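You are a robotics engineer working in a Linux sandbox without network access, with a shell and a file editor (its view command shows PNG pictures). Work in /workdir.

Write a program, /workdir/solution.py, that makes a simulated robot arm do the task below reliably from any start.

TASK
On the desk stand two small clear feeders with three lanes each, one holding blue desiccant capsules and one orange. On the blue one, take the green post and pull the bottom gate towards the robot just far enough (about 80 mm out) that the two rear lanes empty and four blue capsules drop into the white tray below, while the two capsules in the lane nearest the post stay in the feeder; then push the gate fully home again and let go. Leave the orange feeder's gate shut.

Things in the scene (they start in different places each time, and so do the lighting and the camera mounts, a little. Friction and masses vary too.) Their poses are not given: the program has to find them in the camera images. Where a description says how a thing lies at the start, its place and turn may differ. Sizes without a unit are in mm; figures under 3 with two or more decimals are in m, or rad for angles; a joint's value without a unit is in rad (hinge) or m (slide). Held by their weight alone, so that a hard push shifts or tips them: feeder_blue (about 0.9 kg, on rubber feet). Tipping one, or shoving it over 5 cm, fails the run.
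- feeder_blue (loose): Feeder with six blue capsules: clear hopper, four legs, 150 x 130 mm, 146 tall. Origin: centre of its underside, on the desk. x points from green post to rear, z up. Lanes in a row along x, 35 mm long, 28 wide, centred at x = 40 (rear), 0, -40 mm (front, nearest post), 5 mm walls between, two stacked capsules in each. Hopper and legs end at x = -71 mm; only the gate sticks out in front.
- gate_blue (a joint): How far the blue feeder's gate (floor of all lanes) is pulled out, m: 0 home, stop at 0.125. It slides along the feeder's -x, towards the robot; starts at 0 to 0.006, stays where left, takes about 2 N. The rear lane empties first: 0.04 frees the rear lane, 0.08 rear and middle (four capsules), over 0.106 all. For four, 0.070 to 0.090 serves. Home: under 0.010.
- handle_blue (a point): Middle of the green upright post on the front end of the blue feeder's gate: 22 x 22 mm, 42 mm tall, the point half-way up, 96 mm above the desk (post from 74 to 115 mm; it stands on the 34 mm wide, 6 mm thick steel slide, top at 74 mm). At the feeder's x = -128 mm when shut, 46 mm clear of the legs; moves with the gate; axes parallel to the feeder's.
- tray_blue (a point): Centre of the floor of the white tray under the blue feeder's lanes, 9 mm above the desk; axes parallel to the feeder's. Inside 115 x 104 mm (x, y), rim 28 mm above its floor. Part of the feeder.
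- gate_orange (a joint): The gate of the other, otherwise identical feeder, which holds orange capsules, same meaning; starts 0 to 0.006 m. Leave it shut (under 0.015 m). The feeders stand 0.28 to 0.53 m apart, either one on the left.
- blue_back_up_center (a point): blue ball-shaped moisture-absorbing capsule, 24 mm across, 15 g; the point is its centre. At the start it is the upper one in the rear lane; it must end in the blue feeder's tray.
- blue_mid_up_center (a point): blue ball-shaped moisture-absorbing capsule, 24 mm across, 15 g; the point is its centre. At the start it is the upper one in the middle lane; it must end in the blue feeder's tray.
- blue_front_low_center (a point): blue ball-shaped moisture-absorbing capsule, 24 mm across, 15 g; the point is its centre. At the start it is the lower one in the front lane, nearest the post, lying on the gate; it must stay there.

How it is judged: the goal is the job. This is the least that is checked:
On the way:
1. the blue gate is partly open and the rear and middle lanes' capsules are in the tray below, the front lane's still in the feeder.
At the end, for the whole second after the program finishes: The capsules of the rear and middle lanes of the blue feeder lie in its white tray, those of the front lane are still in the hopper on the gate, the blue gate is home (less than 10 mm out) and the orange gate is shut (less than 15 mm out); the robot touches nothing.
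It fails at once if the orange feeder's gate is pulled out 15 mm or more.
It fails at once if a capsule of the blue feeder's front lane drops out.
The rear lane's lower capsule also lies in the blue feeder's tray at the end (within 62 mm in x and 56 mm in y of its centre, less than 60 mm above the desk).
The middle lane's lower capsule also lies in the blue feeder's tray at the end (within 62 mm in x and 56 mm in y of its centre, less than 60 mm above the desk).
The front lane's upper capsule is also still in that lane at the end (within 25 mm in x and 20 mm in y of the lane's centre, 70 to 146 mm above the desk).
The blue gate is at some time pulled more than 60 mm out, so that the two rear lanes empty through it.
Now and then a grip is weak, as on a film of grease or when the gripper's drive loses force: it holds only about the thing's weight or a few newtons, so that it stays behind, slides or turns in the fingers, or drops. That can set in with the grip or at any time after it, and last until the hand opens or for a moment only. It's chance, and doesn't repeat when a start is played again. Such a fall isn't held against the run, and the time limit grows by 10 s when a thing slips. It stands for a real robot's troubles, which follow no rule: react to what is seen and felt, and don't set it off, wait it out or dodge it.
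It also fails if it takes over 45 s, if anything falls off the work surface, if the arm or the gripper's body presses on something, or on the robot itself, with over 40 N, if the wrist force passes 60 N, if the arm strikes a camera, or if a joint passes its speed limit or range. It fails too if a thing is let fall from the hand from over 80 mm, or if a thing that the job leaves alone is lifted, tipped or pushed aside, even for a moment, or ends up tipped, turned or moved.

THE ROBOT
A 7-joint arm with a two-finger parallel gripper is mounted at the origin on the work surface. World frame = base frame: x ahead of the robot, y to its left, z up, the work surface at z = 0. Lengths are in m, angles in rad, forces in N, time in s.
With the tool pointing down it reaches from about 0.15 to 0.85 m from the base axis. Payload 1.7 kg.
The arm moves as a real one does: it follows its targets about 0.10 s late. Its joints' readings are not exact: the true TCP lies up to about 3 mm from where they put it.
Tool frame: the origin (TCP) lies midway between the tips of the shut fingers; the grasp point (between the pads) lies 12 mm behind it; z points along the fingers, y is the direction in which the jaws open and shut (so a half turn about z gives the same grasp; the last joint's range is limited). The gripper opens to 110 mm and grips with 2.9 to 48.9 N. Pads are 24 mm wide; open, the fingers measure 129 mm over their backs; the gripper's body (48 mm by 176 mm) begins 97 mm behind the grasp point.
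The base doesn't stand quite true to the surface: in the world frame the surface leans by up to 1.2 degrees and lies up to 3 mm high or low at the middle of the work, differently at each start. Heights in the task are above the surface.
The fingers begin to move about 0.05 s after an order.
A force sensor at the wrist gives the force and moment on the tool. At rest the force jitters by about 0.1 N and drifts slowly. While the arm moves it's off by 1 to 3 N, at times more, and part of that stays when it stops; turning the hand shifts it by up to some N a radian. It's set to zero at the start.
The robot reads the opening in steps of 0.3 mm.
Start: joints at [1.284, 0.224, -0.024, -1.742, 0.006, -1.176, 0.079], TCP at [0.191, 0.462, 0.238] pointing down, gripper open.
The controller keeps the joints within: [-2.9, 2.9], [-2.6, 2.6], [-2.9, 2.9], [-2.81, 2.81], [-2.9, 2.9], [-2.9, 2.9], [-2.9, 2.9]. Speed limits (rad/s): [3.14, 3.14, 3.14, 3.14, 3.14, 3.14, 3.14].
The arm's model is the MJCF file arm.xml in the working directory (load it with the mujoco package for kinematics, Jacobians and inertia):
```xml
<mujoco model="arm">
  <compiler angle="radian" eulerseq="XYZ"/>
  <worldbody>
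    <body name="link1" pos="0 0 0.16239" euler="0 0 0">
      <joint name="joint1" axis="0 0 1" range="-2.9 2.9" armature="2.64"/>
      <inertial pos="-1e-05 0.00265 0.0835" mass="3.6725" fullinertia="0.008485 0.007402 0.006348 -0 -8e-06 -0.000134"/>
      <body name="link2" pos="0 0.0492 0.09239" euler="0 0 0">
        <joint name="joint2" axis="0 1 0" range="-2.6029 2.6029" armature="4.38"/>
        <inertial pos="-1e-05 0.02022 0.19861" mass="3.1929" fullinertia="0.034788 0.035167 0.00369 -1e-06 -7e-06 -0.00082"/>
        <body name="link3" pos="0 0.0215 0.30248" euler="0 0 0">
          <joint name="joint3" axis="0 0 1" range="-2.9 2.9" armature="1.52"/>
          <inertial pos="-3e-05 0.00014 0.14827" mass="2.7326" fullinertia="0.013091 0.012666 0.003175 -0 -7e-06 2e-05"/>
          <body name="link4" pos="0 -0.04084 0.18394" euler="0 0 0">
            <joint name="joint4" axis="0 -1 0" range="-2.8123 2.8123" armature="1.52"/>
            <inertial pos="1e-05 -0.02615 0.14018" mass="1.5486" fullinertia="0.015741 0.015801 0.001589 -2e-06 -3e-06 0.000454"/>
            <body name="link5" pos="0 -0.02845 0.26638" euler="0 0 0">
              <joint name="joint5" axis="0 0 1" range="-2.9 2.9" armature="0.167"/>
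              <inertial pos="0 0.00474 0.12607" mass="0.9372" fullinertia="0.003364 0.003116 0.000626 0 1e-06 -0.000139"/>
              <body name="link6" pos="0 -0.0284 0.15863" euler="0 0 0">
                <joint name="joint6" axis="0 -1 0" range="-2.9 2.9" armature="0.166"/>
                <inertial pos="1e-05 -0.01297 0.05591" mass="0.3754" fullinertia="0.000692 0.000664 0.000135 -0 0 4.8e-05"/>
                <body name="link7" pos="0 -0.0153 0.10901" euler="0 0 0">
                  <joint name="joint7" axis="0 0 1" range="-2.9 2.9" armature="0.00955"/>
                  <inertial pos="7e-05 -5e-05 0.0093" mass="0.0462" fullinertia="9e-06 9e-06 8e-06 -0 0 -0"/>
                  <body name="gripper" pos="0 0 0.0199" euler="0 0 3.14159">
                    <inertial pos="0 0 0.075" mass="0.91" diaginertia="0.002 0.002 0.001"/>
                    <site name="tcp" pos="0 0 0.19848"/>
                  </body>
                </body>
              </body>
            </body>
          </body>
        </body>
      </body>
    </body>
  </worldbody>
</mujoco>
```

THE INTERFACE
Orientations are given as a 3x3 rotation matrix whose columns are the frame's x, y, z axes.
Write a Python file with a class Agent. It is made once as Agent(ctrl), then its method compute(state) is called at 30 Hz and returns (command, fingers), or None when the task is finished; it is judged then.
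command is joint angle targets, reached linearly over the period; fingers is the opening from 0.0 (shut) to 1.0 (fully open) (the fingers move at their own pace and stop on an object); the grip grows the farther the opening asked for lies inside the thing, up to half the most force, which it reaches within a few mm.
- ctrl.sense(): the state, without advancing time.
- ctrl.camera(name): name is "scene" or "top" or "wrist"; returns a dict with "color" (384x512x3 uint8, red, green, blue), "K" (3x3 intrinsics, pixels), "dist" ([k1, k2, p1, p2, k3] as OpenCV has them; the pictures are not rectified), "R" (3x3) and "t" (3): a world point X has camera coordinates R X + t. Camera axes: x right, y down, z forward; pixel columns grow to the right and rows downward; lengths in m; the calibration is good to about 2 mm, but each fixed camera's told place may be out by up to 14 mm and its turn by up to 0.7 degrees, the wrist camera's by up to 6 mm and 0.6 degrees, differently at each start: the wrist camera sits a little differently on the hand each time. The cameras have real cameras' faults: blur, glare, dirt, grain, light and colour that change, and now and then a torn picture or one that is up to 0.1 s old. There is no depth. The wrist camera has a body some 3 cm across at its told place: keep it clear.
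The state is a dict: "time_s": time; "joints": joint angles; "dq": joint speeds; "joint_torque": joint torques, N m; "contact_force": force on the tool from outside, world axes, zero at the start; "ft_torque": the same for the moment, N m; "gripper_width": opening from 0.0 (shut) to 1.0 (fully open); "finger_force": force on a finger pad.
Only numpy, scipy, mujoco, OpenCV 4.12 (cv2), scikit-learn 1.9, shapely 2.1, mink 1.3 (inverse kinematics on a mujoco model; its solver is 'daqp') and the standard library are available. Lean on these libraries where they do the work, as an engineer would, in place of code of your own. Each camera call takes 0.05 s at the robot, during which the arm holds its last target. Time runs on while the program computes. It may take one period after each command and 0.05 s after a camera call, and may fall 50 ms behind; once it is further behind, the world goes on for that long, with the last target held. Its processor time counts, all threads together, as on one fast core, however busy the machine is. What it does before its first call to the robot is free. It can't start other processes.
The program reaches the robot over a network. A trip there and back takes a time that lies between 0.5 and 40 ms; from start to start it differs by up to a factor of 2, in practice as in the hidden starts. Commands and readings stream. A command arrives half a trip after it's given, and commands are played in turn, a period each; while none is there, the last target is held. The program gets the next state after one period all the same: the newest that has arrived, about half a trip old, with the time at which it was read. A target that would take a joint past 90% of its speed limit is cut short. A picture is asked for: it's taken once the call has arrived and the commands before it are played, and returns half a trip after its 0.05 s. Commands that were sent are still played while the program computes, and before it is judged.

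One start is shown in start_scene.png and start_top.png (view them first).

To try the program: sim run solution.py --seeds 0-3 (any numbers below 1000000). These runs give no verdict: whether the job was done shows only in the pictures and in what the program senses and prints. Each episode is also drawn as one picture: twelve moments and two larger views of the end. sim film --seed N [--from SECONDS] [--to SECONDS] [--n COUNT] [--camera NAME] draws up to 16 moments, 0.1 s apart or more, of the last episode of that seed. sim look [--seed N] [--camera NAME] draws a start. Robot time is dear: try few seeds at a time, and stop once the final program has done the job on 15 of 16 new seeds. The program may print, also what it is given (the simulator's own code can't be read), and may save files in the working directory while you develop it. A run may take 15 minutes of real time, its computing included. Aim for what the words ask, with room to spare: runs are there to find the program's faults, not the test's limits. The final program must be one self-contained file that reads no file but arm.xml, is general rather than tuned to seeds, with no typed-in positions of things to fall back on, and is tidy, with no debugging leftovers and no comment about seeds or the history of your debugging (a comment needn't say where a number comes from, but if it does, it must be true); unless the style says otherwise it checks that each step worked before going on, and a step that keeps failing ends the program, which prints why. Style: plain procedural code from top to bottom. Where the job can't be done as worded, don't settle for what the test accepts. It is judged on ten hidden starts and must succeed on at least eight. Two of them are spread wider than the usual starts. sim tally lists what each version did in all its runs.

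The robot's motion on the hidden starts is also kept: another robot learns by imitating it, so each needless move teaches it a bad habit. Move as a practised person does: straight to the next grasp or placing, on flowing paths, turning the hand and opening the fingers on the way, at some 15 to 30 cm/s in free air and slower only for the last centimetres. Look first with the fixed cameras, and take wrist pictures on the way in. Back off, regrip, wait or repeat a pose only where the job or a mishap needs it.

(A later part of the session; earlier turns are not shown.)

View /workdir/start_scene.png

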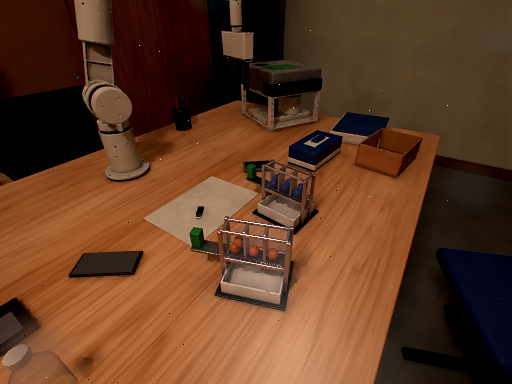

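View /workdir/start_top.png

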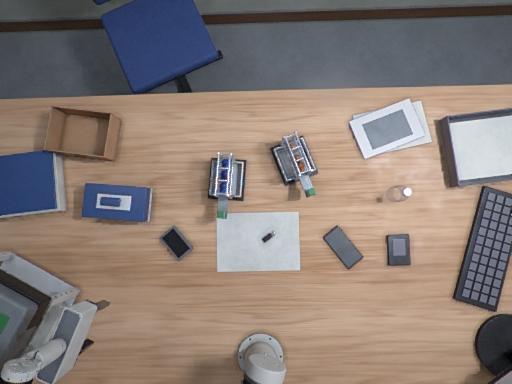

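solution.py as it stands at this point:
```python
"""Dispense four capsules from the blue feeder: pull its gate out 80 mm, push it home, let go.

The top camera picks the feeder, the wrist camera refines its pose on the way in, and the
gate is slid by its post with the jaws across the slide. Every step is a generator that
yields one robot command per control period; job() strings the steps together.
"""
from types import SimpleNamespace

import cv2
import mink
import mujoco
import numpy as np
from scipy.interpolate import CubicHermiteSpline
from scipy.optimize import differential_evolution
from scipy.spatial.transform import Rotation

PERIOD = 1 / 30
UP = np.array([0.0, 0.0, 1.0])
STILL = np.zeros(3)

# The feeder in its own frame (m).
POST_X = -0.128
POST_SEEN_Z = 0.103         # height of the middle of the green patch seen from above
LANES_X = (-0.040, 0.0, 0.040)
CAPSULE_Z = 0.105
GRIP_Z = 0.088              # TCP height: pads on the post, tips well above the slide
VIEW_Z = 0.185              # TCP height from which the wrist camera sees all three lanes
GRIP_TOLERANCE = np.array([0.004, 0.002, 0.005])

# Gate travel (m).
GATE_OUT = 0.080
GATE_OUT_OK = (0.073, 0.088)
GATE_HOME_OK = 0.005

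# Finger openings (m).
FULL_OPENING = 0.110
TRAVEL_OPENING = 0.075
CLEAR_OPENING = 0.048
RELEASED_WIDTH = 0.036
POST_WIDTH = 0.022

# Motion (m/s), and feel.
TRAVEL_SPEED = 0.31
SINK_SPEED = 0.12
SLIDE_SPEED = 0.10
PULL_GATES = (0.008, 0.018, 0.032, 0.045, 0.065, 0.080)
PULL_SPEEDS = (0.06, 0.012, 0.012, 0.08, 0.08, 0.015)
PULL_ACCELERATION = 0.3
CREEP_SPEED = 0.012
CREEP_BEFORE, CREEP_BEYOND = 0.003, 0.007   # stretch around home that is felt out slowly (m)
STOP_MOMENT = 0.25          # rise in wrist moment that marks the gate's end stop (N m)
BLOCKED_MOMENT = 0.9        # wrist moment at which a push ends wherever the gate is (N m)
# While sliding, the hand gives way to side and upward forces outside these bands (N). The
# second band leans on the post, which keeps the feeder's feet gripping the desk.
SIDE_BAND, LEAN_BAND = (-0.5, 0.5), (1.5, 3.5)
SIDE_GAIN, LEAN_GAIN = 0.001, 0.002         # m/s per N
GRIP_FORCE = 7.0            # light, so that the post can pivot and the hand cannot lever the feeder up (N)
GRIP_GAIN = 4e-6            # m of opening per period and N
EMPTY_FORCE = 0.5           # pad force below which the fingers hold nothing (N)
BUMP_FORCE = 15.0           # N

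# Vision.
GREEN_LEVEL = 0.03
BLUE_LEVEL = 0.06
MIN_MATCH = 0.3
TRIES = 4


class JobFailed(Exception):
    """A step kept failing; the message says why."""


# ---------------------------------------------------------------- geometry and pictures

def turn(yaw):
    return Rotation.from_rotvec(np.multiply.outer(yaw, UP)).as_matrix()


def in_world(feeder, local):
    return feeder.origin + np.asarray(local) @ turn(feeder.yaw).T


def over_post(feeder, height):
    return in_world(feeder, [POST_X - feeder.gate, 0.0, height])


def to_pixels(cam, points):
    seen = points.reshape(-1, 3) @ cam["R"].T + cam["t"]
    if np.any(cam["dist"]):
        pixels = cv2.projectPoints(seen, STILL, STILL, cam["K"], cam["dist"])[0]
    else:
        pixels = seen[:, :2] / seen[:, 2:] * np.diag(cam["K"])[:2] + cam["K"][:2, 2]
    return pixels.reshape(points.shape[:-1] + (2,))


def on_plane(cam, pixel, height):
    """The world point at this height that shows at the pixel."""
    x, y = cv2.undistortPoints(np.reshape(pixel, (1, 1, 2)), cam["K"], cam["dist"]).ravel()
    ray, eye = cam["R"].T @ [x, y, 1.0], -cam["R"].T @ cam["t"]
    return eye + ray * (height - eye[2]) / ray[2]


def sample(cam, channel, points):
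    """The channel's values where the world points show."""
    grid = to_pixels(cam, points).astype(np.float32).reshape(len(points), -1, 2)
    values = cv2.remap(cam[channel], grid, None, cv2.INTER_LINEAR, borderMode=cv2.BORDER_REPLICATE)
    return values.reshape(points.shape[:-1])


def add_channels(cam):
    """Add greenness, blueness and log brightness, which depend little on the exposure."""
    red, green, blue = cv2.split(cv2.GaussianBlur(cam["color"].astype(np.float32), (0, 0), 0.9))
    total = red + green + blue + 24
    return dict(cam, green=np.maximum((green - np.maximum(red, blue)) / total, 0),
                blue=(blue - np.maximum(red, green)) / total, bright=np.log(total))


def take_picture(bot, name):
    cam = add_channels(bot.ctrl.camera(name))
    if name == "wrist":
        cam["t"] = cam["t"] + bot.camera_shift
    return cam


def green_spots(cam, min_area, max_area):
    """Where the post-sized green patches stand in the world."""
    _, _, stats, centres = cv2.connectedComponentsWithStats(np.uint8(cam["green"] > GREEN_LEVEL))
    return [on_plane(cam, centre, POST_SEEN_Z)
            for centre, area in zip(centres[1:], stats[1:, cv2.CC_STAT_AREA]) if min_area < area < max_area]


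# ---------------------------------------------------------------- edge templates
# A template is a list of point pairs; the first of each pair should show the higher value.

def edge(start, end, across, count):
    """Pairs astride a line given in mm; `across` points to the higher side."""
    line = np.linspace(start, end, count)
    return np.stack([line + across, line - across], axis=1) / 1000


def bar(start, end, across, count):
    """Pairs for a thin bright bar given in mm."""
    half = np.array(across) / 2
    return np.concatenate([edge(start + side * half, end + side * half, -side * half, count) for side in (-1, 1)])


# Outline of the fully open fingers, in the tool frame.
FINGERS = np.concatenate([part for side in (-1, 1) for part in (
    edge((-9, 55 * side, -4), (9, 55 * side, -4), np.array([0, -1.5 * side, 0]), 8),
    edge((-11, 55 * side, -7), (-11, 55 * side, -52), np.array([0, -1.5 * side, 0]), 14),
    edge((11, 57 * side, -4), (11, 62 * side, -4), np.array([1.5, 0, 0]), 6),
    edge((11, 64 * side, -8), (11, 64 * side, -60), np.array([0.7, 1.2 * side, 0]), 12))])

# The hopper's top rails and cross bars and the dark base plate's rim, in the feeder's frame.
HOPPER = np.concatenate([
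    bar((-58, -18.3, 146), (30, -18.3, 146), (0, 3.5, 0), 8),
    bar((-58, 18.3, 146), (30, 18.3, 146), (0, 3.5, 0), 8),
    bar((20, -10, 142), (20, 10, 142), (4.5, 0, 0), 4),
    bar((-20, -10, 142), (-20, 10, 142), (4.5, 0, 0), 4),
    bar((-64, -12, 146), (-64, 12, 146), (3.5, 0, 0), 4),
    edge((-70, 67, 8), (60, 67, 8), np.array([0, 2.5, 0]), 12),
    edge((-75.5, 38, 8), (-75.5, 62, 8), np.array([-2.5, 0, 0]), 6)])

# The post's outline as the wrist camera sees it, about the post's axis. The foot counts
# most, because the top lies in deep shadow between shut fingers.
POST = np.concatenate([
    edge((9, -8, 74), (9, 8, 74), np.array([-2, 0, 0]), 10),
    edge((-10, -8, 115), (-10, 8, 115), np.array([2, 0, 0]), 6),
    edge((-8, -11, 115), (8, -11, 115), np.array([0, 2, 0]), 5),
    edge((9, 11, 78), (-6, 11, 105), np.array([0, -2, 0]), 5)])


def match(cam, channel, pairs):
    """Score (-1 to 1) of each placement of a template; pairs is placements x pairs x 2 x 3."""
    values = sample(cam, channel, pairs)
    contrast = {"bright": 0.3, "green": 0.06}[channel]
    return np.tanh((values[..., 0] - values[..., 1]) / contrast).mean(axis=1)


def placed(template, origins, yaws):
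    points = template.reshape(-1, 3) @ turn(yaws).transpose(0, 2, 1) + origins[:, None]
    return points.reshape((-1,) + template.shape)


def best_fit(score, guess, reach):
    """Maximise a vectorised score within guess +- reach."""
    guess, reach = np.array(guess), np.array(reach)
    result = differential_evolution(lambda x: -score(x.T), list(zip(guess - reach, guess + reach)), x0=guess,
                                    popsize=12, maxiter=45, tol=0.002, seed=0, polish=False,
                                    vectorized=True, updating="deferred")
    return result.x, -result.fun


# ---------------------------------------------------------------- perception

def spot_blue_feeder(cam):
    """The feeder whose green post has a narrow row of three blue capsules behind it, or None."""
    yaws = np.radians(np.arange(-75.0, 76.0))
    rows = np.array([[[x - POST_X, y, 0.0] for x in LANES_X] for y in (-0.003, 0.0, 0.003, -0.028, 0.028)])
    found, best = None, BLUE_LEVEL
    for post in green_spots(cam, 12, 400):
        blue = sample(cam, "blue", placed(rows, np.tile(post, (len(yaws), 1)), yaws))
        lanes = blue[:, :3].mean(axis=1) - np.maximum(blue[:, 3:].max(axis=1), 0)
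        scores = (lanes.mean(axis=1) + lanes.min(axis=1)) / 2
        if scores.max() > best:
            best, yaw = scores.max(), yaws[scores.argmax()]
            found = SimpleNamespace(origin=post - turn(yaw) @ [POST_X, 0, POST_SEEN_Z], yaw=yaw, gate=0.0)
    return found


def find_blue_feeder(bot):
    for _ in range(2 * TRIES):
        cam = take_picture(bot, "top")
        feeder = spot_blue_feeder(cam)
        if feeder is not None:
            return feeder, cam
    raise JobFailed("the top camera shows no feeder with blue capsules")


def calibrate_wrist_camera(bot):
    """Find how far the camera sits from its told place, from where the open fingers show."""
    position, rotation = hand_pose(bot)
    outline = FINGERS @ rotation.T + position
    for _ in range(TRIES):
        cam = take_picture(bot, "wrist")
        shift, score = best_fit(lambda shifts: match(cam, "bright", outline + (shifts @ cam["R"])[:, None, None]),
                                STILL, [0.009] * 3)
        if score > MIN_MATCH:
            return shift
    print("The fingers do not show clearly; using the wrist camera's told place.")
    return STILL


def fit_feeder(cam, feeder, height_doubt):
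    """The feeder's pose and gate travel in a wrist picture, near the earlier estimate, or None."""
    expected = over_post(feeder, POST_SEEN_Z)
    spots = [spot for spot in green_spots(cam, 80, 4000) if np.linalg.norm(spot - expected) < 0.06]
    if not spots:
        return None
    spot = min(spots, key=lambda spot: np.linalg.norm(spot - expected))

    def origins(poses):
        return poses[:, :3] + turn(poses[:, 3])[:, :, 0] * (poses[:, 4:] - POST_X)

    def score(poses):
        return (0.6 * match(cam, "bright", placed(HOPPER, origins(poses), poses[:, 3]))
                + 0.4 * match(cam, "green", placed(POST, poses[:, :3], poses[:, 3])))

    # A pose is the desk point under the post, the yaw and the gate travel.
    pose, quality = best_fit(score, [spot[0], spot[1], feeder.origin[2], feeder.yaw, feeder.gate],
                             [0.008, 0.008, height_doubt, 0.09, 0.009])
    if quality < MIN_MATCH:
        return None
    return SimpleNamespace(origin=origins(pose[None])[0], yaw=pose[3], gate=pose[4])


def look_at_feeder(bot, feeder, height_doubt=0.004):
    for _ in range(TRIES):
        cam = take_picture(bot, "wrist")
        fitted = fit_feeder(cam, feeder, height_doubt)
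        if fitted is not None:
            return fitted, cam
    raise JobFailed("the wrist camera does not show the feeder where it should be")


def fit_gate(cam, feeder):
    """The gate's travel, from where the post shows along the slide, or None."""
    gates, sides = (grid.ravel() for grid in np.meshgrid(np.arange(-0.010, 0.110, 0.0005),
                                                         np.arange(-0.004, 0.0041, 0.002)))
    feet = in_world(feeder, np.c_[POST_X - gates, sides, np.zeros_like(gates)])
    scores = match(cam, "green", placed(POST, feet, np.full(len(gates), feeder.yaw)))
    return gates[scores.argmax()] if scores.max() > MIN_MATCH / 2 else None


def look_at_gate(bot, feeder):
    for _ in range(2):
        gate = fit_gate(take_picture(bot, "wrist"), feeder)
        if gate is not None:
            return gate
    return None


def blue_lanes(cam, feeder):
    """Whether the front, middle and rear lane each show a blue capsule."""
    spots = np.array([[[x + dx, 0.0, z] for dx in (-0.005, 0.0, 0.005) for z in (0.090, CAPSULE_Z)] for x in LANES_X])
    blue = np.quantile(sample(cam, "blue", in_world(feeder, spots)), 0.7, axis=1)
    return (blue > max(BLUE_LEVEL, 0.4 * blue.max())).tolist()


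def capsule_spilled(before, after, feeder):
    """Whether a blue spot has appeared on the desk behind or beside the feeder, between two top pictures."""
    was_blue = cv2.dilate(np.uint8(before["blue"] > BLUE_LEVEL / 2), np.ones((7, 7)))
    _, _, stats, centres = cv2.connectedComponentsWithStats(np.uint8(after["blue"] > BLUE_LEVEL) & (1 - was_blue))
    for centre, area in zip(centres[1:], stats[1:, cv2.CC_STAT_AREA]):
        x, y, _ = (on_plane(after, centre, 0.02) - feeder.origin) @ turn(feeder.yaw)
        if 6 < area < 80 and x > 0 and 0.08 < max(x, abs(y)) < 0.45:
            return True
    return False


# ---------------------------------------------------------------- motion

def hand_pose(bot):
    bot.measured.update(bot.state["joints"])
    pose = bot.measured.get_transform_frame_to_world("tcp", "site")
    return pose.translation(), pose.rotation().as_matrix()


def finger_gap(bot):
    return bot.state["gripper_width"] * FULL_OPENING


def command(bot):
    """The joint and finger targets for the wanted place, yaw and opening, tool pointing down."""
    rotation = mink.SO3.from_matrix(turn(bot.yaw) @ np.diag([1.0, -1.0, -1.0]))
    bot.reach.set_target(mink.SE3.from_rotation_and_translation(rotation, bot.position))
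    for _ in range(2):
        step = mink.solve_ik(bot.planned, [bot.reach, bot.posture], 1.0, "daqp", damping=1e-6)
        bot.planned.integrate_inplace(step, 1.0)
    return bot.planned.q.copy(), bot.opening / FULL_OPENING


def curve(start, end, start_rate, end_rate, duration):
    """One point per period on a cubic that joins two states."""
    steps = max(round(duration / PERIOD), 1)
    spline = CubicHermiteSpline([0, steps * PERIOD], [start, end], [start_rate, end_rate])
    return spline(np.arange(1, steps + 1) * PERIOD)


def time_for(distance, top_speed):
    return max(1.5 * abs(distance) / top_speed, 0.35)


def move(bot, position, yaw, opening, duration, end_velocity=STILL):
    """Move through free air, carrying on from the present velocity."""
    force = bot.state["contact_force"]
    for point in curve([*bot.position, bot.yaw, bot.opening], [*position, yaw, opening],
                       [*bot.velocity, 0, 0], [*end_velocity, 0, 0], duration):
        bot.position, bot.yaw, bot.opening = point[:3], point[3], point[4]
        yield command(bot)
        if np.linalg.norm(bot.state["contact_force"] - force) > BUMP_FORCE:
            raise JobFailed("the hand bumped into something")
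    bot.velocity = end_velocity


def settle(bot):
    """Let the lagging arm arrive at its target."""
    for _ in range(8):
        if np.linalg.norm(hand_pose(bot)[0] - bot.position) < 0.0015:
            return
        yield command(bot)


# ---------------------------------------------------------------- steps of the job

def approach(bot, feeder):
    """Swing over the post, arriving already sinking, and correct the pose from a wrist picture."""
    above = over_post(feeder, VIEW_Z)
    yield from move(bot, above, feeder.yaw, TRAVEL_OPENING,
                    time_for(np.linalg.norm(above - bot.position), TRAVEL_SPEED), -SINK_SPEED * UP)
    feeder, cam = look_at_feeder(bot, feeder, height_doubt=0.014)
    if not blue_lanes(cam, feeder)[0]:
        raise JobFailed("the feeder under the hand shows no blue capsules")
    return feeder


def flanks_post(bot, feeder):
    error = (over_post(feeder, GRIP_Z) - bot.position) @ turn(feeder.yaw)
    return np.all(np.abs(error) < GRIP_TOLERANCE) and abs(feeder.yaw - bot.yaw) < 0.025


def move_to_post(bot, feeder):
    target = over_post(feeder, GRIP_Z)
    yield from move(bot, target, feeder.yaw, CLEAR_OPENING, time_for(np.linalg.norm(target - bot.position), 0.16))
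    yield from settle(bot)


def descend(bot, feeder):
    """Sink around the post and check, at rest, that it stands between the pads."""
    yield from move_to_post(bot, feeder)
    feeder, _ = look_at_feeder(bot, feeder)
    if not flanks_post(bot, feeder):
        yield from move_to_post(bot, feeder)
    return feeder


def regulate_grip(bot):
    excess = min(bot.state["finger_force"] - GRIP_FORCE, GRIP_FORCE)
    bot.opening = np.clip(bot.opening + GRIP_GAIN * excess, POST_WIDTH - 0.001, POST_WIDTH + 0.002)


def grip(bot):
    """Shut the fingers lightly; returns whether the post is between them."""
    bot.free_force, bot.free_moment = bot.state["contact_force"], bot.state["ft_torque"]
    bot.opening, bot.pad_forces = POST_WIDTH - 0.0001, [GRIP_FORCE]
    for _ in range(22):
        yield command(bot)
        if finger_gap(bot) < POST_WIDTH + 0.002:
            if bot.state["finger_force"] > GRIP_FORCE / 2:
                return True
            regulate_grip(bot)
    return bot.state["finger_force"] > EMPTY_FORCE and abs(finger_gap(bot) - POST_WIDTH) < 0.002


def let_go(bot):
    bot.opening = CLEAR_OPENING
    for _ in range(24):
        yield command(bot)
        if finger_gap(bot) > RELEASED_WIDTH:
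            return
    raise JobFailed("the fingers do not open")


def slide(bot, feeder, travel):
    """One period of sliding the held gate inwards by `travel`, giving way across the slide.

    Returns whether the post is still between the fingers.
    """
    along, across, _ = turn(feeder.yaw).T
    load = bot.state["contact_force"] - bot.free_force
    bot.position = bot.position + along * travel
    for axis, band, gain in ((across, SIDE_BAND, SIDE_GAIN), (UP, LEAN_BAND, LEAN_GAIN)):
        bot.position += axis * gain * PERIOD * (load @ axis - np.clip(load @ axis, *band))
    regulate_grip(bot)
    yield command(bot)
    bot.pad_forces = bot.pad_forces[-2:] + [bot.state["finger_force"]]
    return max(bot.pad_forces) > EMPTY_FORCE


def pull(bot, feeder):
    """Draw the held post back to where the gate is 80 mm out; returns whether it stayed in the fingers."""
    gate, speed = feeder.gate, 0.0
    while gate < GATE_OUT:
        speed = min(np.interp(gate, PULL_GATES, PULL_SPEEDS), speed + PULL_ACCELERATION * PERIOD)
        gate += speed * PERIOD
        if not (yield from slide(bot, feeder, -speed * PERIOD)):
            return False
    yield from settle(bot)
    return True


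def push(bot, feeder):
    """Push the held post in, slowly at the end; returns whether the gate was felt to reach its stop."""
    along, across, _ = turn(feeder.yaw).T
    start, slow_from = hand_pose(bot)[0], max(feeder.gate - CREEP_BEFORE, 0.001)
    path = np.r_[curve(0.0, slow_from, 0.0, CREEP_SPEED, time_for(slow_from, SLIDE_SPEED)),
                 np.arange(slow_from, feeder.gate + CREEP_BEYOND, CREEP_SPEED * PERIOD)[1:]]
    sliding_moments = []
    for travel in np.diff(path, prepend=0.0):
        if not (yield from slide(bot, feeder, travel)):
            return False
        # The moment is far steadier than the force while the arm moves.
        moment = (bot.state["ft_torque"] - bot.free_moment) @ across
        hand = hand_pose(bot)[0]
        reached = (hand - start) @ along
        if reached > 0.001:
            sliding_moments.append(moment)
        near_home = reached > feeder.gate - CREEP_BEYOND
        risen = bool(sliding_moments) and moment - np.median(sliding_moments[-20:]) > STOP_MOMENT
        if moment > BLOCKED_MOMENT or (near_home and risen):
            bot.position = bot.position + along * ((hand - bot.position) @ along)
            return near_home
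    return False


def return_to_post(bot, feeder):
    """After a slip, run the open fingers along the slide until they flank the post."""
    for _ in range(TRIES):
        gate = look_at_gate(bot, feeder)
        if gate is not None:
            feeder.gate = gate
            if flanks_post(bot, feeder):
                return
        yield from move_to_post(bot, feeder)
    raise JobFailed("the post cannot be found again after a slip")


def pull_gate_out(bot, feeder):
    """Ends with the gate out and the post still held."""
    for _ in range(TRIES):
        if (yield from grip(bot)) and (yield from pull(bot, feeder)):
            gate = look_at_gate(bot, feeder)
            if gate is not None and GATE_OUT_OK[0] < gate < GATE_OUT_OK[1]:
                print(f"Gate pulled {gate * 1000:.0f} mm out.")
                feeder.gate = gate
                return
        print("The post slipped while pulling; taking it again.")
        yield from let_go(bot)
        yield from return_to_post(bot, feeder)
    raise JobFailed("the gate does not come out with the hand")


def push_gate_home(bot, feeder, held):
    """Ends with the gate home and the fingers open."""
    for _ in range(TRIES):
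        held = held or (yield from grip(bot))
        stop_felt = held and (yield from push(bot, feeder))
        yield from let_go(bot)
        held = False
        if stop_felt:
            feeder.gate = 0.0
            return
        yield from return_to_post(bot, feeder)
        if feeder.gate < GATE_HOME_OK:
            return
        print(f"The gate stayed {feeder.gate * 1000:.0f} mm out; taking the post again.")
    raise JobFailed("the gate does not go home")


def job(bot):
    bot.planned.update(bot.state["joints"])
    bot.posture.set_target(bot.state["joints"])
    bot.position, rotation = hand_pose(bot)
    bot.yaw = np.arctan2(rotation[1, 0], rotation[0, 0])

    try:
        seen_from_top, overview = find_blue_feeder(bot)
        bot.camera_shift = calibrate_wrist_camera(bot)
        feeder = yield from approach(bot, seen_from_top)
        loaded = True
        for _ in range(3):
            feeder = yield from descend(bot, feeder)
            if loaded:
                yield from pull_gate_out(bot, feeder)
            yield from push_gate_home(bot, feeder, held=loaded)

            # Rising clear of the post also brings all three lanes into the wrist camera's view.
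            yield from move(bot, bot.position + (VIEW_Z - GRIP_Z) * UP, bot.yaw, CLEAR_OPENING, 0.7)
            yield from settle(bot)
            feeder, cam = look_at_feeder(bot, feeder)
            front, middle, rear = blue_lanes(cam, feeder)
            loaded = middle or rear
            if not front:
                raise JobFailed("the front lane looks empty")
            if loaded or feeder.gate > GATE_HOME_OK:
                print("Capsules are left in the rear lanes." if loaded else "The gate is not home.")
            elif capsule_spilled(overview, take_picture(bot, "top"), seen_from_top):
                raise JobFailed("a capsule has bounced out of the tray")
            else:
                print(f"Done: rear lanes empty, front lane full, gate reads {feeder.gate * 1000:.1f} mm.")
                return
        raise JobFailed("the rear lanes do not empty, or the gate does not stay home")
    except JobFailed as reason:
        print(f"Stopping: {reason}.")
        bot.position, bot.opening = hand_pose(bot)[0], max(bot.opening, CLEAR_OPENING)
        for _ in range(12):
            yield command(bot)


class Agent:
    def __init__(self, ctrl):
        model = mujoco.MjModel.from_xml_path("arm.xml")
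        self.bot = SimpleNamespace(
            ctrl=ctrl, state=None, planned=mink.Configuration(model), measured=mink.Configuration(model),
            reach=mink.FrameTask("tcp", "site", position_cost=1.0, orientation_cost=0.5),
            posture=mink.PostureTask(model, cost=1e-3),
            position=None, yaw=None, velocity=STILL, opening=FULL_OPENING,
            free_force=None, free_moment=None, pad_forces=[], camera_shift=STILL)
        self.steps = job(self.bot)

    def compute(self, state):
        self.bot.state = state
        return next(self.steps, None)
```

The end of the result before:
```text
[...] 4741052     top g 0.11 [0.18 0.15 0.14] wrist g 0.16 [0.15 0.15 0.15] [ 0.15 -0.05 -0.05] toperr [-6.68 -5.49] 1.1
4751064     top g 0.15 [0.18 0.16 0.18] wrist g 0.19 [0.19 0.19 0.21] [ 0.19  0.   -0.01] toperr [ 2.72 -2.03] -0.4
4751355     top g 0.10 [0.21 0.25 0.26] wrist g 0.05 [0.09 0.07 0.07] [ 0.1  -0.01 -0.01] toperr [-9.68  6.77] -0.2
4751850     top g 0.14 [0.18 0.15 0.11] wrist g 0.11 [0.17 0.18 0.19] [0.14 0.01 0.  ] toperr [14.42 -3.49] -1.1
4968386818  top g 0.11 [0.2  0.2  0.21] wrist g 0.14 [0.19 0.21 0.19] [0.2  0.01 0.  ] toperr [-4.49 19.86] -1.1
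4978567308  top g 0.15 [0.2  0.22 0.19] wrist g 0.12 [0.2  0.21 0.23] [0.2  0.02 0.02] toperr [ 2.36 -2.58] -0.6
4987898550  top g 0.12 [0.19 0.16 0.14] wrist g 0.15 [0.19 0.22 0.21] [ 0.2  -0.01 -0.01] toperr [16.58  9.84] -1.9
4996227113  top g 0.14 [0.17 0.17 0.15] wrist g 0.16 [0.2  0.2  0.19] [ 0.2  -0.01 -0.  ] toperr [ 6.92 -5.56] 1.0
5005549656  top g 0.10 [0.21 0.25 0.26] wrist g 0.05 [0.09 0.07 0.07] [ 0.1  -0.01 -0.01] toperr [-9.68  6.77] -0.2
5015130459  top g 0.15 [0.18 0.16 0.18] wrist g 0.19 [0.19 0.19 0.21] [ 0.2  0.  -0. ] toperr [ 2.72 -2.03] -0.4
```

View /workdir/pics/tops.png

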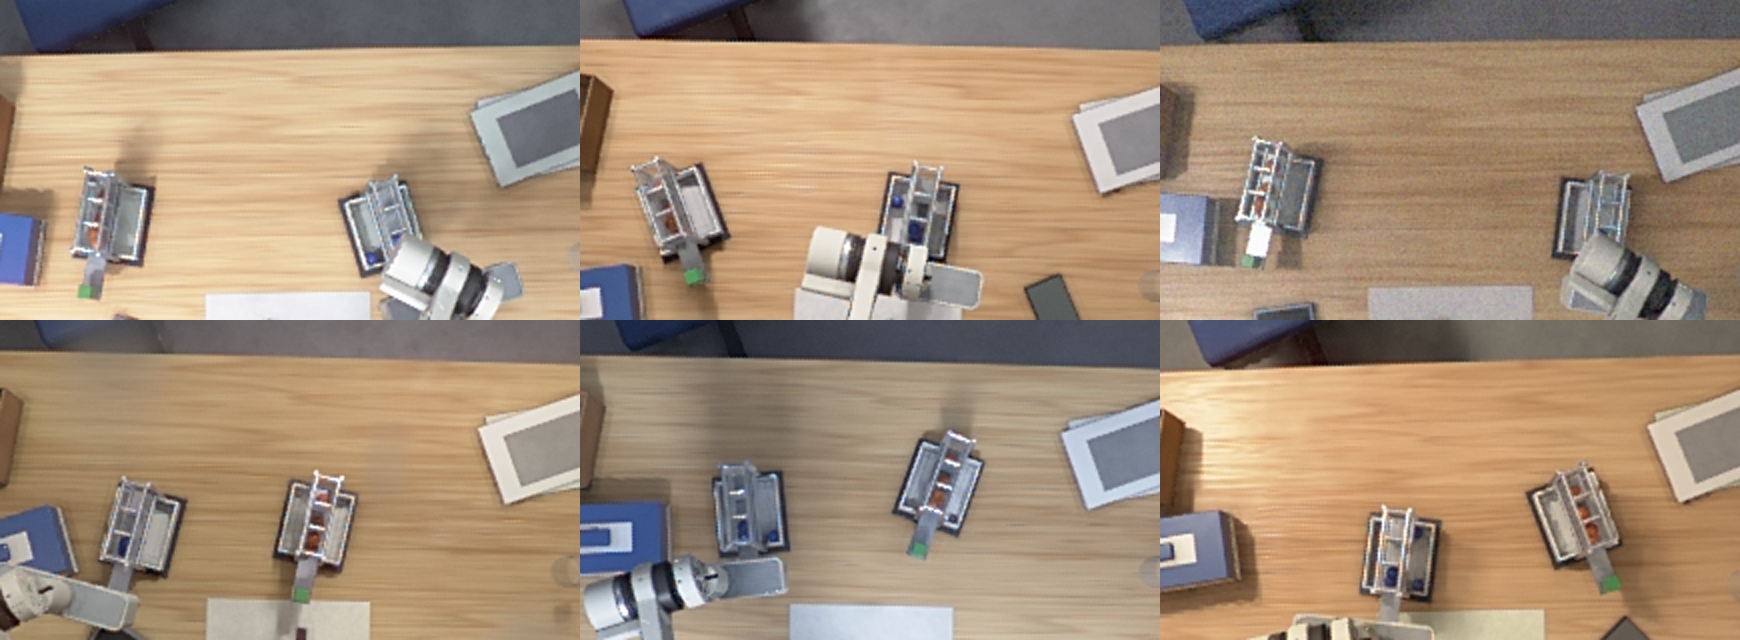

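```bash
cd /workdir; python3 - <<'E'
s=open('solution.py').read()
def rep(a,b):
    global s
    assert a in s,a
    s=s.replace(a,b)
rep("GREEN_LEVEL = 0.03\nBLUE_LEVEL = 0.06\nMIN_MATCH = 0.3\n","GREEN_LEVELS = (0.03, 0.03, 0.02, 0.012)    # one per try; glare washes the colours out\nBLUE_LEVEL = 0.04\nMIN_MATCH = 0.2\n")
rep("def green_spots(cam, min_area","def green_spots(cam, level, min_area")
rep('cam["green"] > GREEN_LEVEL','cam["green"] > level')
rep("def spot_blue_feeder(cam):","def spot_blue_feeder(cam, green_level):")
rep("green_spots(cam, 12, 400)","green_spots(cam, green_level, 12, 400)")
rep("    for _ in range(2 * TRIES):\n        cam = take_picture(bot, \"top\")\n        feeder = spot_blue_feeder(cam)","    for green_level in 2 * GREEN_LEVELS:\n        cam = take_picture(bot, \"top\")\n        feeder = spot_blue_feeder(cam, green_level)")
rep("def fit_feeder(cam, feeder, height_doubt):","def fit_feeder(cam, feeder, height_doubt, green_level):")
rep("green_spots(cam, 80, 4000)","green_spots(cam, green_level, 80, 4000)")
rep('''    for _ in range(TRIES):
        cam = take_picture(bot, "wrist")
        fitted = fit_feeder(cam, feeder, height_doubt)''','''    for green_level in GREEN_LEVELS:
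        cam = take_picture(bot, "wrist")
        fitted = fit_feeder(cam, feeder, height_doubt, green_level)''')
rep("if score > MIN_MATCH:","if score > 2 * MIN_MATCH:")
rep("scores.max() > MIN_MATCH / 2","scores.max() > MIN_MATCH")
rep('before["blue"] > BLUE_LEVEL / 2)','before["blue"] > 0.03)')
rep('after["blue"] > BLUE_LEVEL)','after["blue"] > 0.06)')
rep("if not blue_lanes(cam, feeder)[0]:","if not any(blue_lanes(cam, feeder)):")
rep("GATE_OUT_OK = (0.073, 0.088)\n","GATE_OUT_OK = 0.073\nGATE_AT_START = (0.0, 0.006)\n")
rep("GATE_OUT_OK[0] < gate < GATE_OUT_OK[1]","gate > GATE_OUT_OK")
rep('''PULL_GATES = (0.008, 0.018, 0.032, 0.045, 0.065, 0.080)
PULL_SPEEDS = (0.06, 0.012, 0.012, 0.08, 0.08, 0.015)
PULL_ACCELERATION = 0.3
''','')
rep("SLIDE_SPEED = 0.10\n","PUSH_SPEED = 0.10\n")
s=s.replace("SLIDE_SPEED","PUSH_SPEED")
rep("# Vision.\n",'''# Pulling speed against gate travel. It is slow while the rear lane opens: let go quickly, the
# upper capsule can glance off the lower one and leap the tray's rear rim.
PULL_GATES = (0.008, 0.018, 0.033, 0.045, 0.065, 0.080)
PULL_SPEEDS = (0.06, 0.012, 0.012, 0.08, 0.08, 0.015)
PULL_ACCELERATION = 0.3

# Vision.
''')
rep('''        yield from move_to_post(bot, feeder)
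    return feeder
''','''        yield from move_to_post(bot, feeder)
    return feeder


def limit_start_travel(feeder):
    """Keep the gate's reading within the range it starts in, without moving the post."""
    excess = feeder.gate - np.clip(feeder.gate, *GATE_AT_START)
    feeder.origin = in_world(feeder, [-excess, 0.0, 0.0])
    feeder.gate -= excess
''')
rep('''        for _ in range(3):
            feeder = yield from descend(bot, feeder)
''','''        for attempt in range(3):
            feeder = yield from descend(bot, feeder)
            if attempt == 0:
                limit_start_travel(feeder)
''')
open('solution.py','w').write(s)
E
cat solution.py; awk 'length>120' solution.py; python3 -m pyflakes solution.py
```

```text
"""Dispense four capsules from the blue feeder: pull its gate out 80 mm, push it home, let go.

The top camera picks the feeder, the wrist camera refines its pose on the way in, and the
gate is slid by its post with the jaws across the slide. Every step is a generator that
yields one robot command per control period; job() strings the steps together.
"""
from types import SimpleNamespace

import cv2
import mink
import mujoco
import numpy as np
from scipy.interpolate import CubicHermiteSpline
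from scipy.optimize import differential_evolution
from scipy.spatial.transform import Rotation

PERIOD = 1 / 30
UP = np.array([0.0, 0.0, 1.0])
STILL = np.zeros(3)

# The feeder in its own frame (m).
POST_X = -0.128
POST_SEEN_Z = 0.103         # height of the middle of the green patch seen from above
LANES_X = (-0.040, 0.0, 0.040)
CAPSULE_Z = 0.105
GRIP_Z = 0.088              # TCP height: pads on the post, tips well above the slide
VIEW_Z = 0.185              # TCP height from which the wrist camera sees all three lanes
GRIP_TOLERANCE = np.array([0.004, 0.002, 0.005])

# Gate travel (m).
GATE_OUT = 0.080
GATE_OUT_OK = 0.073
GATE_AT_START = (0.0, 0.006)
GATE_HOME_OK = 0.005

# Finger openings (m).
FULL_OPENING = 0.110
TRAVEL_OPENING = 0.075
CLEAR_OPENING = 0.048
RELEASED_WIDTH = 0.036
POST_WIDTH = 0.022

# Motion (m/s), and feel.
TRAVEL_SPEED = 0.31
SINK_SPEED = 0.12
PUSH_SPEED = 0.10
CREEP_SPEED = 0.012
CREEP_BEFORE, CREEP_BEYOND = 0.003, 0.007   # stretch around home that is felt out slowly (m)
STOP_MOMENT = 0.25          # rise in wrist moment that marks the gate's end stop (N m)
BLOCKED_MOMENT = 0.9        # wrist moment at which a push ends wherever the gate is (N m)
# While sliding, the hand gives way to side and upward forces outside these bands (N). The
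# second band leans on the post, which keeps the feeder's feet gripping the desk.
SIDE_BAND, LEAN_BAND = (-0.5, 0.5), (1.5, 3.5)
SIDE_GAIN, LEAN_GAIN = 0.001, 0.002         # m/s per N
GRIP_FORCE = 7.0            # light, so that the post can pivot and the hand cannot lever the feeder up (N)
GRIP_GAIN = 4e-6            # m of opening per period and N
EMPTY_FORCE = 0.5           # pad force below which the fingers hold nothing (N)
BUMP_FORCE = 15.0           # N

# Pulling speed against gate travel. It is slow while the rear lane opens: let go quickly, the
# upper capsule can glance off the lower one and leap the tray's rear rim.
PULL_GATES = (0.008, 0.018, 0.033, 0.045, 0.065, 0.080)
PULL_SPEEDS = (0.06, 0.012, 0.012, 0.08, 0.08, 0.015)
PULL_ACCELERATION = 0.3

# Vision.
GREEN_LEVELS = (0.03, 0.03, 0.02, 0.012)    # one per try; glare washes the colours out
BLUE_LEVEL = 0.04
MIN_MATCH = 0.2
TRIES = 4


class JobFailed(Exception):
    """A step kept failing; the message says why."""


# ---------------------------------------------------------------- geometry and pictures

def turn(yaw):
    return Rotation.from_rotvec(np.multiply.outer(yaw, UP)).as_matrix()


def in_world(feeder, local):
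    return feeder.origin + np.asarray(local) @ turn(feeder.yaw).T


def over_post(feeder, height):
    return in_world(feeder, [POST_X - feeder.gate, 0.0, height])


def to_pixels(cam, points):
    seen = points.reshape(-1, 3) @ cam["R"].T + cam["t"]
    if np.any(cam["dist"]):
        pixels = cv2.projectPoints(seen, STILL, STILL, cam["K"], cam["dist"])[0]
    else:
        pixels = seen[:, :2] / seen[:, 2:] * np.diag(cam["K"])[:2] + cam["K"][:2, 2]
    return pixels.reshape(points.shape[:-1] + (2,))


def on_plane(cam, pixel, height):
    """The world point at this height that shows at the pixel."""
    x, y = cv2.undistortPoints(np.reshape(pixel, (1, 1, 2)), cam["K"], cam["dist"]).ravel()
    ray, eye = cam["R"].T @ [x, y, 1.0], -cam["R"].T @ cam["t"]
    return eye + ray * (height - eye[2]) / ray[2]


def sample(cam, channel, points):
    """The channel's values where the world points show."""
    grid = to_pixels(cam, points).astype(np.float32).reshape(len(points), -1, 2)
    values = cv2.remap(cam[channel], grid, None, cv2.INTER_LINEAR, borderMode=cv2.BORDER_REPLICATE)
    return values.reshape(points.shape[:-1])


def add_channels(cam):
    """Add greenness, blueness and log brightness, which depend little on the exposure."""
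    red, green, blue = cv2.split(cv2.GaussianBlur(cam["color"].astype(np.float32), (0, 0), 0.9))
    total = red + green + blue + 24
    return dict(cam, green=np.maximum((green - np.maximum(red, blue)) / total, 0),
                blue=(blue - np.maximum(red, green)) / total, bright=np.log(total))


def take_picture(bot, name):
    cam = add_channels(bot.ctrl.camera(name))
    if name == "wrist":
        cam["t"] = cam["t"] + bot.camera_shift
    return cam


def green_spots(cam, level, min_area, max_area):
    """Where the post-sized green patches stand in the world."""
    _, _, stats, centres = cv2.connectedComponentsWithStats(np.uint8(cam["green"] > level))
    return [on_plane(cam, centre, POST_SEEN_Z)
            for centre, area in zip(centres[1:], stats[1:, cv2.CC_STAT_AREA]) if min_area < area < max_area]


# ---------------------------------------------------------------- edge templates
# A template is a list of point pairs; the first of each pair should show the higher value.

def edge(start, end, across, count):
    """Pairs astride a line given in mm; `across` points to the higher side."""
    line = np.linspace(start, end, count)
    return np.stack([line + across, line - across], axis=1) / 1000


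def bar(start, end, across, count):
    """Pairs for a thin bright bar given in mm."""
    half = np.array(across) / 2
    return np.concatenate([edge(start + side * half, end + side * half, -side * half, count) for side in (-1, 1)])


# Outline of the fully open fingers, in the tool frame.
FINGERS = np.concatenate([part for side in (-1, 1) for part in (
    edge((-9, 55 * side, -4), (9, 55 * side, -4), np.array([0, -1.5 * side, 0]), 8),
    edge((-11, 55 * side, -7), (-11, 55 * side, -52), np.array([0, -1.5 * side, 0]), 14),
    edge((11, 57 * side, -4), (11, 62 * side, -4), np.array([1.5, 0, 0]), 6),
    edge((11, 64 * side, -8), (11, 64 * side, -60), np.array([0.7, 1.2 * side, 0]), 12))])

# The hopper's top rails and cross bars and the dark base plate's rim, in the feeder's frame.
HOPPER = np.concatenate([
    bar((-58, -18.3, 146), (30, -18.3, 146), (0, 3.5, 0), 8),
    bar((-58, 18.3, 146), (30, 18.3, 146), (0, 3.5, 0), 8),
    bar((20, -10, 142), (20, 10, 142), (4.5, 0, 0), 4),
    bar((-20, -10, 142), (-20, 10, 142), (4.5, 0, 0), 4),
    bar((-64, -12, 146), (-64, 12, 146), (3.5, 0, 0), 4),
    edge((-70, 67, 8), (60, 67, 8), np.array([0, 2.5, 0]), 12),
    edge((-75.5, 38, 8), (-75.5, 62, 8), np.array([-2.5, 0, 0]), 6)])

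# The post's outline as the wrist camera sees it, about the post's axis. The foot counts
# most, because the top lies in deep shadow between shut fingers.
POST = np.concatenate([
    edge((9, -8, 74), (9, 8, 74), np.array([-2, 0, 0]), 10),
    edge((-10, -8, 115), (-10, 8, 115), np.array([2, 0, 0]), 6),
    edge((-8, -11, 115), (8, -11, 115), np.array([0, 2, 0]), 5),
    edge((9, 11, 78), (-6, 11, 105), np.array([0, -2, 0]), 5)])


def match(cam, channel, pairs):
    """Score (-1 to 1) of each placement of a template; pairs is placements x pairs x 2 x 3."""
    values = sample(cam, channel, pairs)
    contrast = {"bright": 0.3, "green": 0.06}[channel]
    return np.tanh((values[..., 0] - values[..., 1]) / contrast).mean(axis=1)


def placed(template, origins, yaws):
    points = template.reshape(-1, 3) @ turn(yaws).transpose(0, 2, 1) + origins[:, None]
    return points.reshape((-1,) + template.shape)


def best_fit(score, guess, reach):
    """Maximise a vectorised score within guess +- reach."""
    guess, reach = np.array(guess), np.array(reach)
    result = differential_evolution(lambda x: -score(x.T), list(zip(guess - reach, guess + reach)), x0=guess,
                                    popsize=12, maxiter=45, tol=0.002, seed=0, polish=False,
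                                    vectorized=True, updating="deferred")
    return result.x, -result.fun


# ---------------------------------------------------------------- perception

def spot_blue_feeder(cam, green_level):
    """The feeder whose green post has a narrow row of three blue capsules behind it, or None."""
    yaws = np.radians(np.arange(-75.0, 76.0))
    rows = np.array([[[x - POST_X, y, 0.0] for x in LANES_X] for y in (-0.003, 0.0, 0.003, -0.028, 0.028)])
    found, best = None, BLUE_LEVEL
    for post in green_spots(cam, green_level, 12, 400):
        blue = sample(cam, "blue", placed(rows, np.tile(post, (len(yaws), 1)), yaws))
        lanes = blue[:, :3].mean(axis=1) - np.maximum(blue[:, 3:].max(axis=1), 0)
        scores = (lanes.mean(axis=1) + lanes.min(axis=1)) / 2
        if scores.max() > best:
            best, yaw = scores.max(), yaws[scores.argmax()]
            found = SimpleNamespace(origin=post - turn(yaw) @ [POST_X, 0, POST_SEEN_Z], yaw=yaw, gate=0.0)
    return found


def find_blue_feeder(bot):
    for green_level in 2 * GREEN_LEVELS:
        cam = take_picture(bot, "top")
        feeder = spot_blue_feeder(cam, green_level)
        if feeder is not None:
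            return feeder, cam
    raise JobFailed("the top camera shows no feeder with blue capsules")


def calibrate_wrist_camera(bot):
    """Find how far the camera sits from its told place, from where the open fingers show."""
    position, rotation = hand_pose(bot)
    outline = FINGERS @ rotation.T + position
    for _ in range(TRIES):
        cam = take_picture(bot, "wrist")
        shift, score = best_fit(lambda shifts: match(cam, "bright", outline + (shifts @ cam["R"])[:, None, None]),
                                STILL, [0.009] * 3)
        if score > 2 * MIN_MATCH:
            return shift
    print("The fingers do not show clearly; using the wrist camera's told place.")
    return STILL


def fit_feeder(cam, feeder, height_doubt, green_level):
    """The feeder's pose and gate travel in a wrist picture, near the earlier estimate, or None."""
    expected = over_post(feeder, POST_SEEN_Z)
    spots = [spot for spot in green_spots(cam, green_level, 80, 4000) if np.linalg.norm(spot - expected) < 0.06]
    if not spots:
        return None
    spot = min(spots, key=lambda spot: np.linalg.norm(spot - expected))

    def origins(poses):
        return poses[:, :3] + turn(poses[:, 3])[:, :, 0] * (poses[:, 4:] - POST_X)

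    def score(poses):
        return (0.6 * match(cam, "bright", placed(HOPPER, origins(poses), poses[:, 3]))
                + 0.4 * match(cam, "green", placed(POST, poses[:, :3], poses[:, 3])))

    # A pose is the desk point under the post, the yaw and the gate travel.
    pose, quality = best_fit(score, [spot[0], spot[1], feeder.origin[2], feeder.yaw, feeder.gate],
                             [0.008, 0.008, height_doubt, 0.09, 0.009])
    if quality < MIN_MATCH:
        return None
    return SimpleNamespace(origin=origins(pose[None])[0], yaw=pose[3], gate=pose[4])


def look_at_feeder(bot, feeder, height_doubt=0.004):
    for green_level in GREEN_LEVELS:
        cam = take_picture(bot, "wrist")
        fitted = fit_feeder(cam, feeder, height_doubt, green_level)
        if fitted is not None:
            return fitted, cam
    raise JobFailed("the wrist camera does not show the feeder where it should be")


def fit_gate(cam, feeder):
    """The gate's travel, from where the post shows along the slide, or None."""
    gates, sides = (grid.ravel() for grid in np.meshgrid(np.arange(-0.010, 0.110, 0.0005),
                                                         np.arange(-0.004, 0.0041, 0.002)))
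    feet = in_world(feeder, np.c_[POST_X - gates, sides, np.zeros_like(gates)])
    scores = match(cam, "green", placed(POST, feet, np.full(len(gates), feeder.yaw)))
    return gates[scores.argmax()] if scores.max() > MIN_MATCH else None


def look_at_gate(bot, feeder):
    for _ in range(2):
        gate = fit_gate(take_picture(bot, "wrist"), feeder)
        if gate is not None:
            return gate
    return None


def blue_lanes(cam, feeder):
    """Whether the front, middle and rear lane each show a blue capsule."""
    spots = np.array([[[x + dx, 0.0, z] for dx in (-0.005, 0.0, 0.005) for z in (0.090, CAPSULE_Z)] for x in LANES_X])
    blue = np.quantile(sample(cam, "blue", in_world(feeder, spots)), 0.7, axis=1)
    return (blue > max(BLUE_LEVEL, 0.4 * blue.max())).tolist()


def capsule_spilled(before, after, feeder):
    """Whether a blue spot has appeared on the desk behind or beside the feeder, between two top pictures."""
    was_blue = cv2.dilate(np.uint8(before["blue"] > 0.03), np.ones((7, 7)))
    _, _, stats, centres = cv2.connectedComponentsWithStats(np.uint8(after["blue"] > 0.06) & (1 - was_blue))
    for centre, area in zip(centres[1:], stats[1:, cv2.CC_STAT_AREA]):
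        x, y, _ = (on_plane(after, centre, 0.02) - feeder.origin) @ turn(feeder.yaw)
        if 6 < area < 80 and x > 0 and 0.08 < max(x, abs(y)) < 0.45:
            return True
    return False


# ---------------------------------------------------------------- motion

def hand_pose(bot):
    bot.measured.update(bot.state["joints"])
    pose = bot.measured.get_transform_frame_to_world("tcp", "site")
    return pose.translation(), pose.rotation().as_matrix()


def finger_gap(bot):
    return bot.state["gripper_width"] * FULL_OPENING


def command(bot):
    """The joint and finger targets for the wanted place, yaw and opening, tool pointing down."""
    rotation = mink.SO3.from_matrix(turn(bot.yaw) @ np.diag([1.0, -1.0, -1.0]))
    bot.reach.set_target(mink.SE3.from_rotation_and_translation(rotation, bot.position))
    for _ in range(2):
        step = mink.solve_ik(bot.planned, [bot.reach, bot.posture], 1.0, "daqp", damping=1e-6)
        bot.planned.integrate_inplace(step, 1.0)
    return bot.planned.q.copy(), bot.opening / FULL_OPENING


def curve(start, end, start_rate, end_rate, duration):
    """One point per period on a cubic that joins two states."""
    steps = max(round(duration / PERIOD), 1)
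    spline = CubicHermiteSpline([0, steps * PERIOD], [start, end], [start_rate, end_rate])
    return spline(np.arange(1, steps + 1) * PERIOD)


def time_for(distance, top_speed):
    return max(1.5 * abs(distance) / top_speed, 0.35)


def move(bot, position, yaw, opening, duration, end_velocity=STILL):
    """Move through free air, carrying on from the present velocity."""
    force = bot.state["contact_force"]
    for point in curve([*bot.position, bot.yaw, bot.opening], [*position, yaw, opening],
                       [*bot.velocity, 0, 0], [*end_velocity, 0, 0], duration):
        bot.position, bot.yaw, bot.opening = point[:3], point[3], point[4]
        yield command(bot)
        if np.linalg.norm(bot.state["contact_force"] - force) > BUMP_FORCE:
            raise JobFailed("the hand bumped into something")
    bot.velocity = end_velocity


def settle(bot):
    """Let the lagging arm arrive at its target."""
    for _ in range(8):
        if np.linalg.norm(hand_pose(bot)[0] - bot.position) < 0.0015:
            return
        yield command(bot)


# ---------------------------------------------------------------- steps of the job

def approach(bot, feeder):
    """Swing over the post, arriving already sinking, and correct the pose from a wrist picture."""
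    above = over_post(feeder, VIEW_Z)
    yield from move(bot, above, feeder.yaw, TRAVEL_OPENING,
                    time_for(np.linalg.norm(above - bot.position), TRAVEL_SPEED), -SINK_SPEED * UP)
    feeder, cam = look_at_feeder(bot, feeder, height_doubt=0.014)
    if not any(blue_lanes(cam, feeder)):
        raise JobFailed("the feeder under the hand shows no blue capsules")
    return feeder


def flanks_post(bot, feeder):
    error = (over_post(feeder, GRIP_Z) - bot.position) @ turn(feeder.yaw)
    return np.all(np.abs(error) < GRIP_TOLERANCE) and abs(feeder.yaw - bot.yaw) < 0.025


def move_to_post(bot, feeder):
    target = over_post(feeder, GRIP_Z)
    yield from move(bot, target, feeder.yaw, CLEAR_OPENING, time_for(np.linalg.norm(target - bot.position), 0.16))
    yield from settle(bot)


def descend(bot, feeder):
    """Sink around the post and check, at rest, that it stands between the pads."""
    yield from move_to_post(bot, feeder)
    feeder, _ = look_at_feeder(bot, feeder)
    if not flanks_post(bot, feeder):
        yield from move_to_post(bot, feeder)
    return feeder


def limit_start_travel(feeder):
    """Keep the gate's reading within the range it starts in, without moving the post."""
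    excess = feeder.gate - np.clip(feeder.gate, *GATE_AT_START)
    feeder.origin = in_world(feeder, [-excess, 0.0, 0.0])
    feeder.gate -= excess


def regulate_grip(bot):
    excess = min(bot.state["finger_force"] - GRIP_FORCE, GRIP_FORCE)
    bot.opening = np.clip(bot.opening + GRIP_GAIN * excess, POST_WIDTH - 0.001, POST_WIDTH + 0.002)


def grip(bot):
    """Shut the fingers lightly; returns whether the post is between them."""
    bot.free_force, bot.free_moment = bot.state["contact_force"], bot.state["ft_torque"]
    bot.opening, bot.pad_forces = POST_WIDTH - 0.0001, [GRIP_FORCE]
    for _ in range(22):
        yield command(bot)
        if finger_gap(bot) < POST_WIDTH + 0.002:
            if bot.state["finger_force"] > GRIP_FORCE / 2:
                return True
            regulate_grip(bot)
    return bot.state["finger_force"] > EMPTY_FORCE and abs(finger_gap(bot) - POST_WIDTH) < 0.002


def let_go(bot):
    bot.opening = CLEAR_OPENING
    for _ in range(24):
        yield command(bot)
        if finger_gap(bot) > RELEASED_WIDTH:
            return
    raise JobFailed("the fingers do not open")


def slide(bot, feeder, travel):
    """One period of sliding the held gate inwards by `travel`, giving way across the slide.

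    Returns whether the post is still between the fingers.
    """
    along, across, _ = turn(feeder.yaw).T
    load = bot.state["contact_force"] - bot.free_force
    bot.position = bot.position + along * travel
    for axis, band, gain in ((across, SIDE_BAND, SIDE_GAIN), (UP, LEAN_BAND, LEAN_GAIN)):
        bot.position += axis * gain * PERIOD * (load @ axis - np.clip(load @ axis, *band))
    regulate_grip(bot)
    yield command(bot)
    bot.pad_forces = bot.pad_forces[-2:] + [bot.state["finger_force"]]
    return max(bot.pad_forces) > EMPTY_FORCE


def pull(bot, feeder):
    """Draw the held post back to where the gate is 80 mm out; returns whether it stayed in the fingers."""
    gate, speed = feeder.gate, 0.0
    while gate < GATE_OUT:
        speed = min(np.interp(gate, PULL_GATES, PULL_SPEEDS), speed + PULL_ACCELERATION * PERIOD)
        gate += speed * PERIOD
        if not (yield from slide(bot, feeder, -speed * PERIOD)):
            return False
    yield from settle(bot)
    return True


def push(bot, feeder):
    """Push the held post in, slowly at the end; returns whether the gate was felt to reach its stop."""
    along, across, _ = turn(feeder.yaw).T
    start, slow_from = hand_pose(bot)[0], max(feeder.gate - CREEP_BEFORE, 0.001)
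    path = np.r_[curve(0.0, slow_from, 0.0, CREEP_SPEED, time_for(slow_from, PUSH_SPEED)),
                 np.arange(slow_from, feeder.gate + CREEP_BEYOND, CREEP_SPEED * PERIOD)[1:]]
    sliding_moments = []
    for travel in np.diff(path, prepend=0.0):
        if not (yield from slide(bot, feeder, travel)):
            return False
        # The moment is far steadier than the force while the arm moves.
        moment = (bot.state["ft_torque"] - bot.free_moment) @ across
        hand = hand_pose(bot)[0]
        reached = (hand - start) @ along
        if reached > 0.001:
            sliding_moments.append(moment)
        near_home = reached > feeder.gate - CREEP_BEYOND
        risen = bool(sliding_moments) and moment - np.median(sliding_moments[-20:]) > STOP_MOMENT
        if moment > BLOCKED_MOMENT or (near_home and risen):
            bot.position = bot.position + along * ((hand - bot.position) @ along)
            return near_home
    return False


def return_to_post(bot, feeder):
    """After a slip, run the open fingers along the slide until they flank the post."""
    for _ in range(TRIES):
        gate = look_at_gate(bot, feeder)
        if gate is not None:
            feeder.gate = gate
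            if flanks_post(bot, feeder):
                return
        yield from move_to_post(bot, feeder)
    raise JobFailed("the post cannot be found again after a slip")


def pull_gate_out(bot, feeder):
    """Ends with the gate out and the post still held."""
    for _ in range(TRIES):
        if (yield from grip(bot)) and (yield from pull(bot, feeder)):
            gate = look_at_gate(bot, feeder)
            if gate is not None and gate > GATE_OUT_OK:
                print(f"Gate pulled {gate * 1000:.0f} mm out.")
                feeder.gate = gate
                return
        print("The post slipped while pulling; taking it again.")
        yield from let_go(bot)
        yield from return_to_post(bot, feeder)
    raise JobFailed("the gate does not come out with the hand")


def push_gate_home(bot, feeder, held):
    """Ends with the gate home and the fingers open."""
    for _ in range(TRIES):
        held = held or (yield from grip(bot))
        stop_felt = held and (yield from push(bot, feeder))
        yield from let_go(bot)
        held = False
        if stop_felt:
            feeder.gate = 0.0
            return
        yield from return_to_post(bot, feeder)
        if feeder.gate < GATE_HOME_OK:
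            return
        print(f"The gate stayed {feeder.gate * 1000:.0f} mm out; taking the post again.")
    raise JobFailed("the gate does not go home")


def job(bot):
    bot.planned.update(bot.state["joints"])
    bot.posture.set_target(bot.state["joints"])
    bot.position, rotation = hand_pose(bot)
    bot.yaw = np.arctan2(rotation[1, 0], rotation[0, 0])

    try:
        seen_from_top, overview = find_blue_feeder(bot)
        bot.camera_shift = calibrate_wrist_camera(bot)
        feeder = yield from approach(bot, seen_from_top)
        loaded = True
        for attempt in range(3):
            feeder = yield from descend(bot, feeder)
            if attempt == 0:
                limit_start_travel(feeder)
            if loaded:
                yield from pull_gate_out(bot, feeder)
            yield from push_gate_home(bot, feeder, held=loaded)

            # Rising clear of the post also brings all three lanes into the wrist camera's view.
            yield from move(bot, bot.position + (VIEW_Z - GRIP_Z) * UP, bot.yaw, CLEAR_OPENING, 0.7)
            yield from settle(bot)
            feeder, cam = look_at_feeder(bot, feeder)
            front, middle, rear = blue_lanes(cam, feeder)
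            loaded = middle or rear
            if not front:
                raise JobFailed("the front lane looks empty")
            if loaded or feeder.gate > GATE_HOME_OK:
                print("Capsules are left in the rear lanes." if loaded else "The gate is not home.")
            elif capsule_spilled(overview, take_picture(bot, "top"), seen_from_top):
                raise JobFailed("a capsule has bounced out of the tray")
            else:
                print(f"Done: rear lanes empty, front lane full, gate reads {feeder.gate * 1000:.1f} mm.")
                return
        raise JobFailed("the rear lanes do not empty, or the gate does not stay home")
    except JobFailed as reason:
        print(f"Stopping: {reason}.")
        bot.position, bot.opening = hand_pose(bot)[0], max(bot.opening, CLEAR_OPENING)
        for _ in range(12):
            yield command(bot)


class Agent:
    def __init__(self, ctrl):
        model = mujoco.MjModel.from_xml_path("arm.xml")
        self.bot = SimpleNamespace(
            ctrl=ctrl, state=None, planned=mink.Configuration(model), measured=mink.Configuration(model),
            reach=mink.FrameTask("tcp", "site", position_cost=1.0, orientation_cost=0.5),
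            posture=mink.PostureTask(model, cost=1e-3),
            position=None, yaw=None, velocity=STILL, opening=FULL_OPENING,
            free_force=None, free_moment=None, pad_forces=[], camera_shift=STILL)
        self.steps = job(self.bot)

    def compute(self, state):
        self.bot.state = state
        return next(self.steps, None)
```

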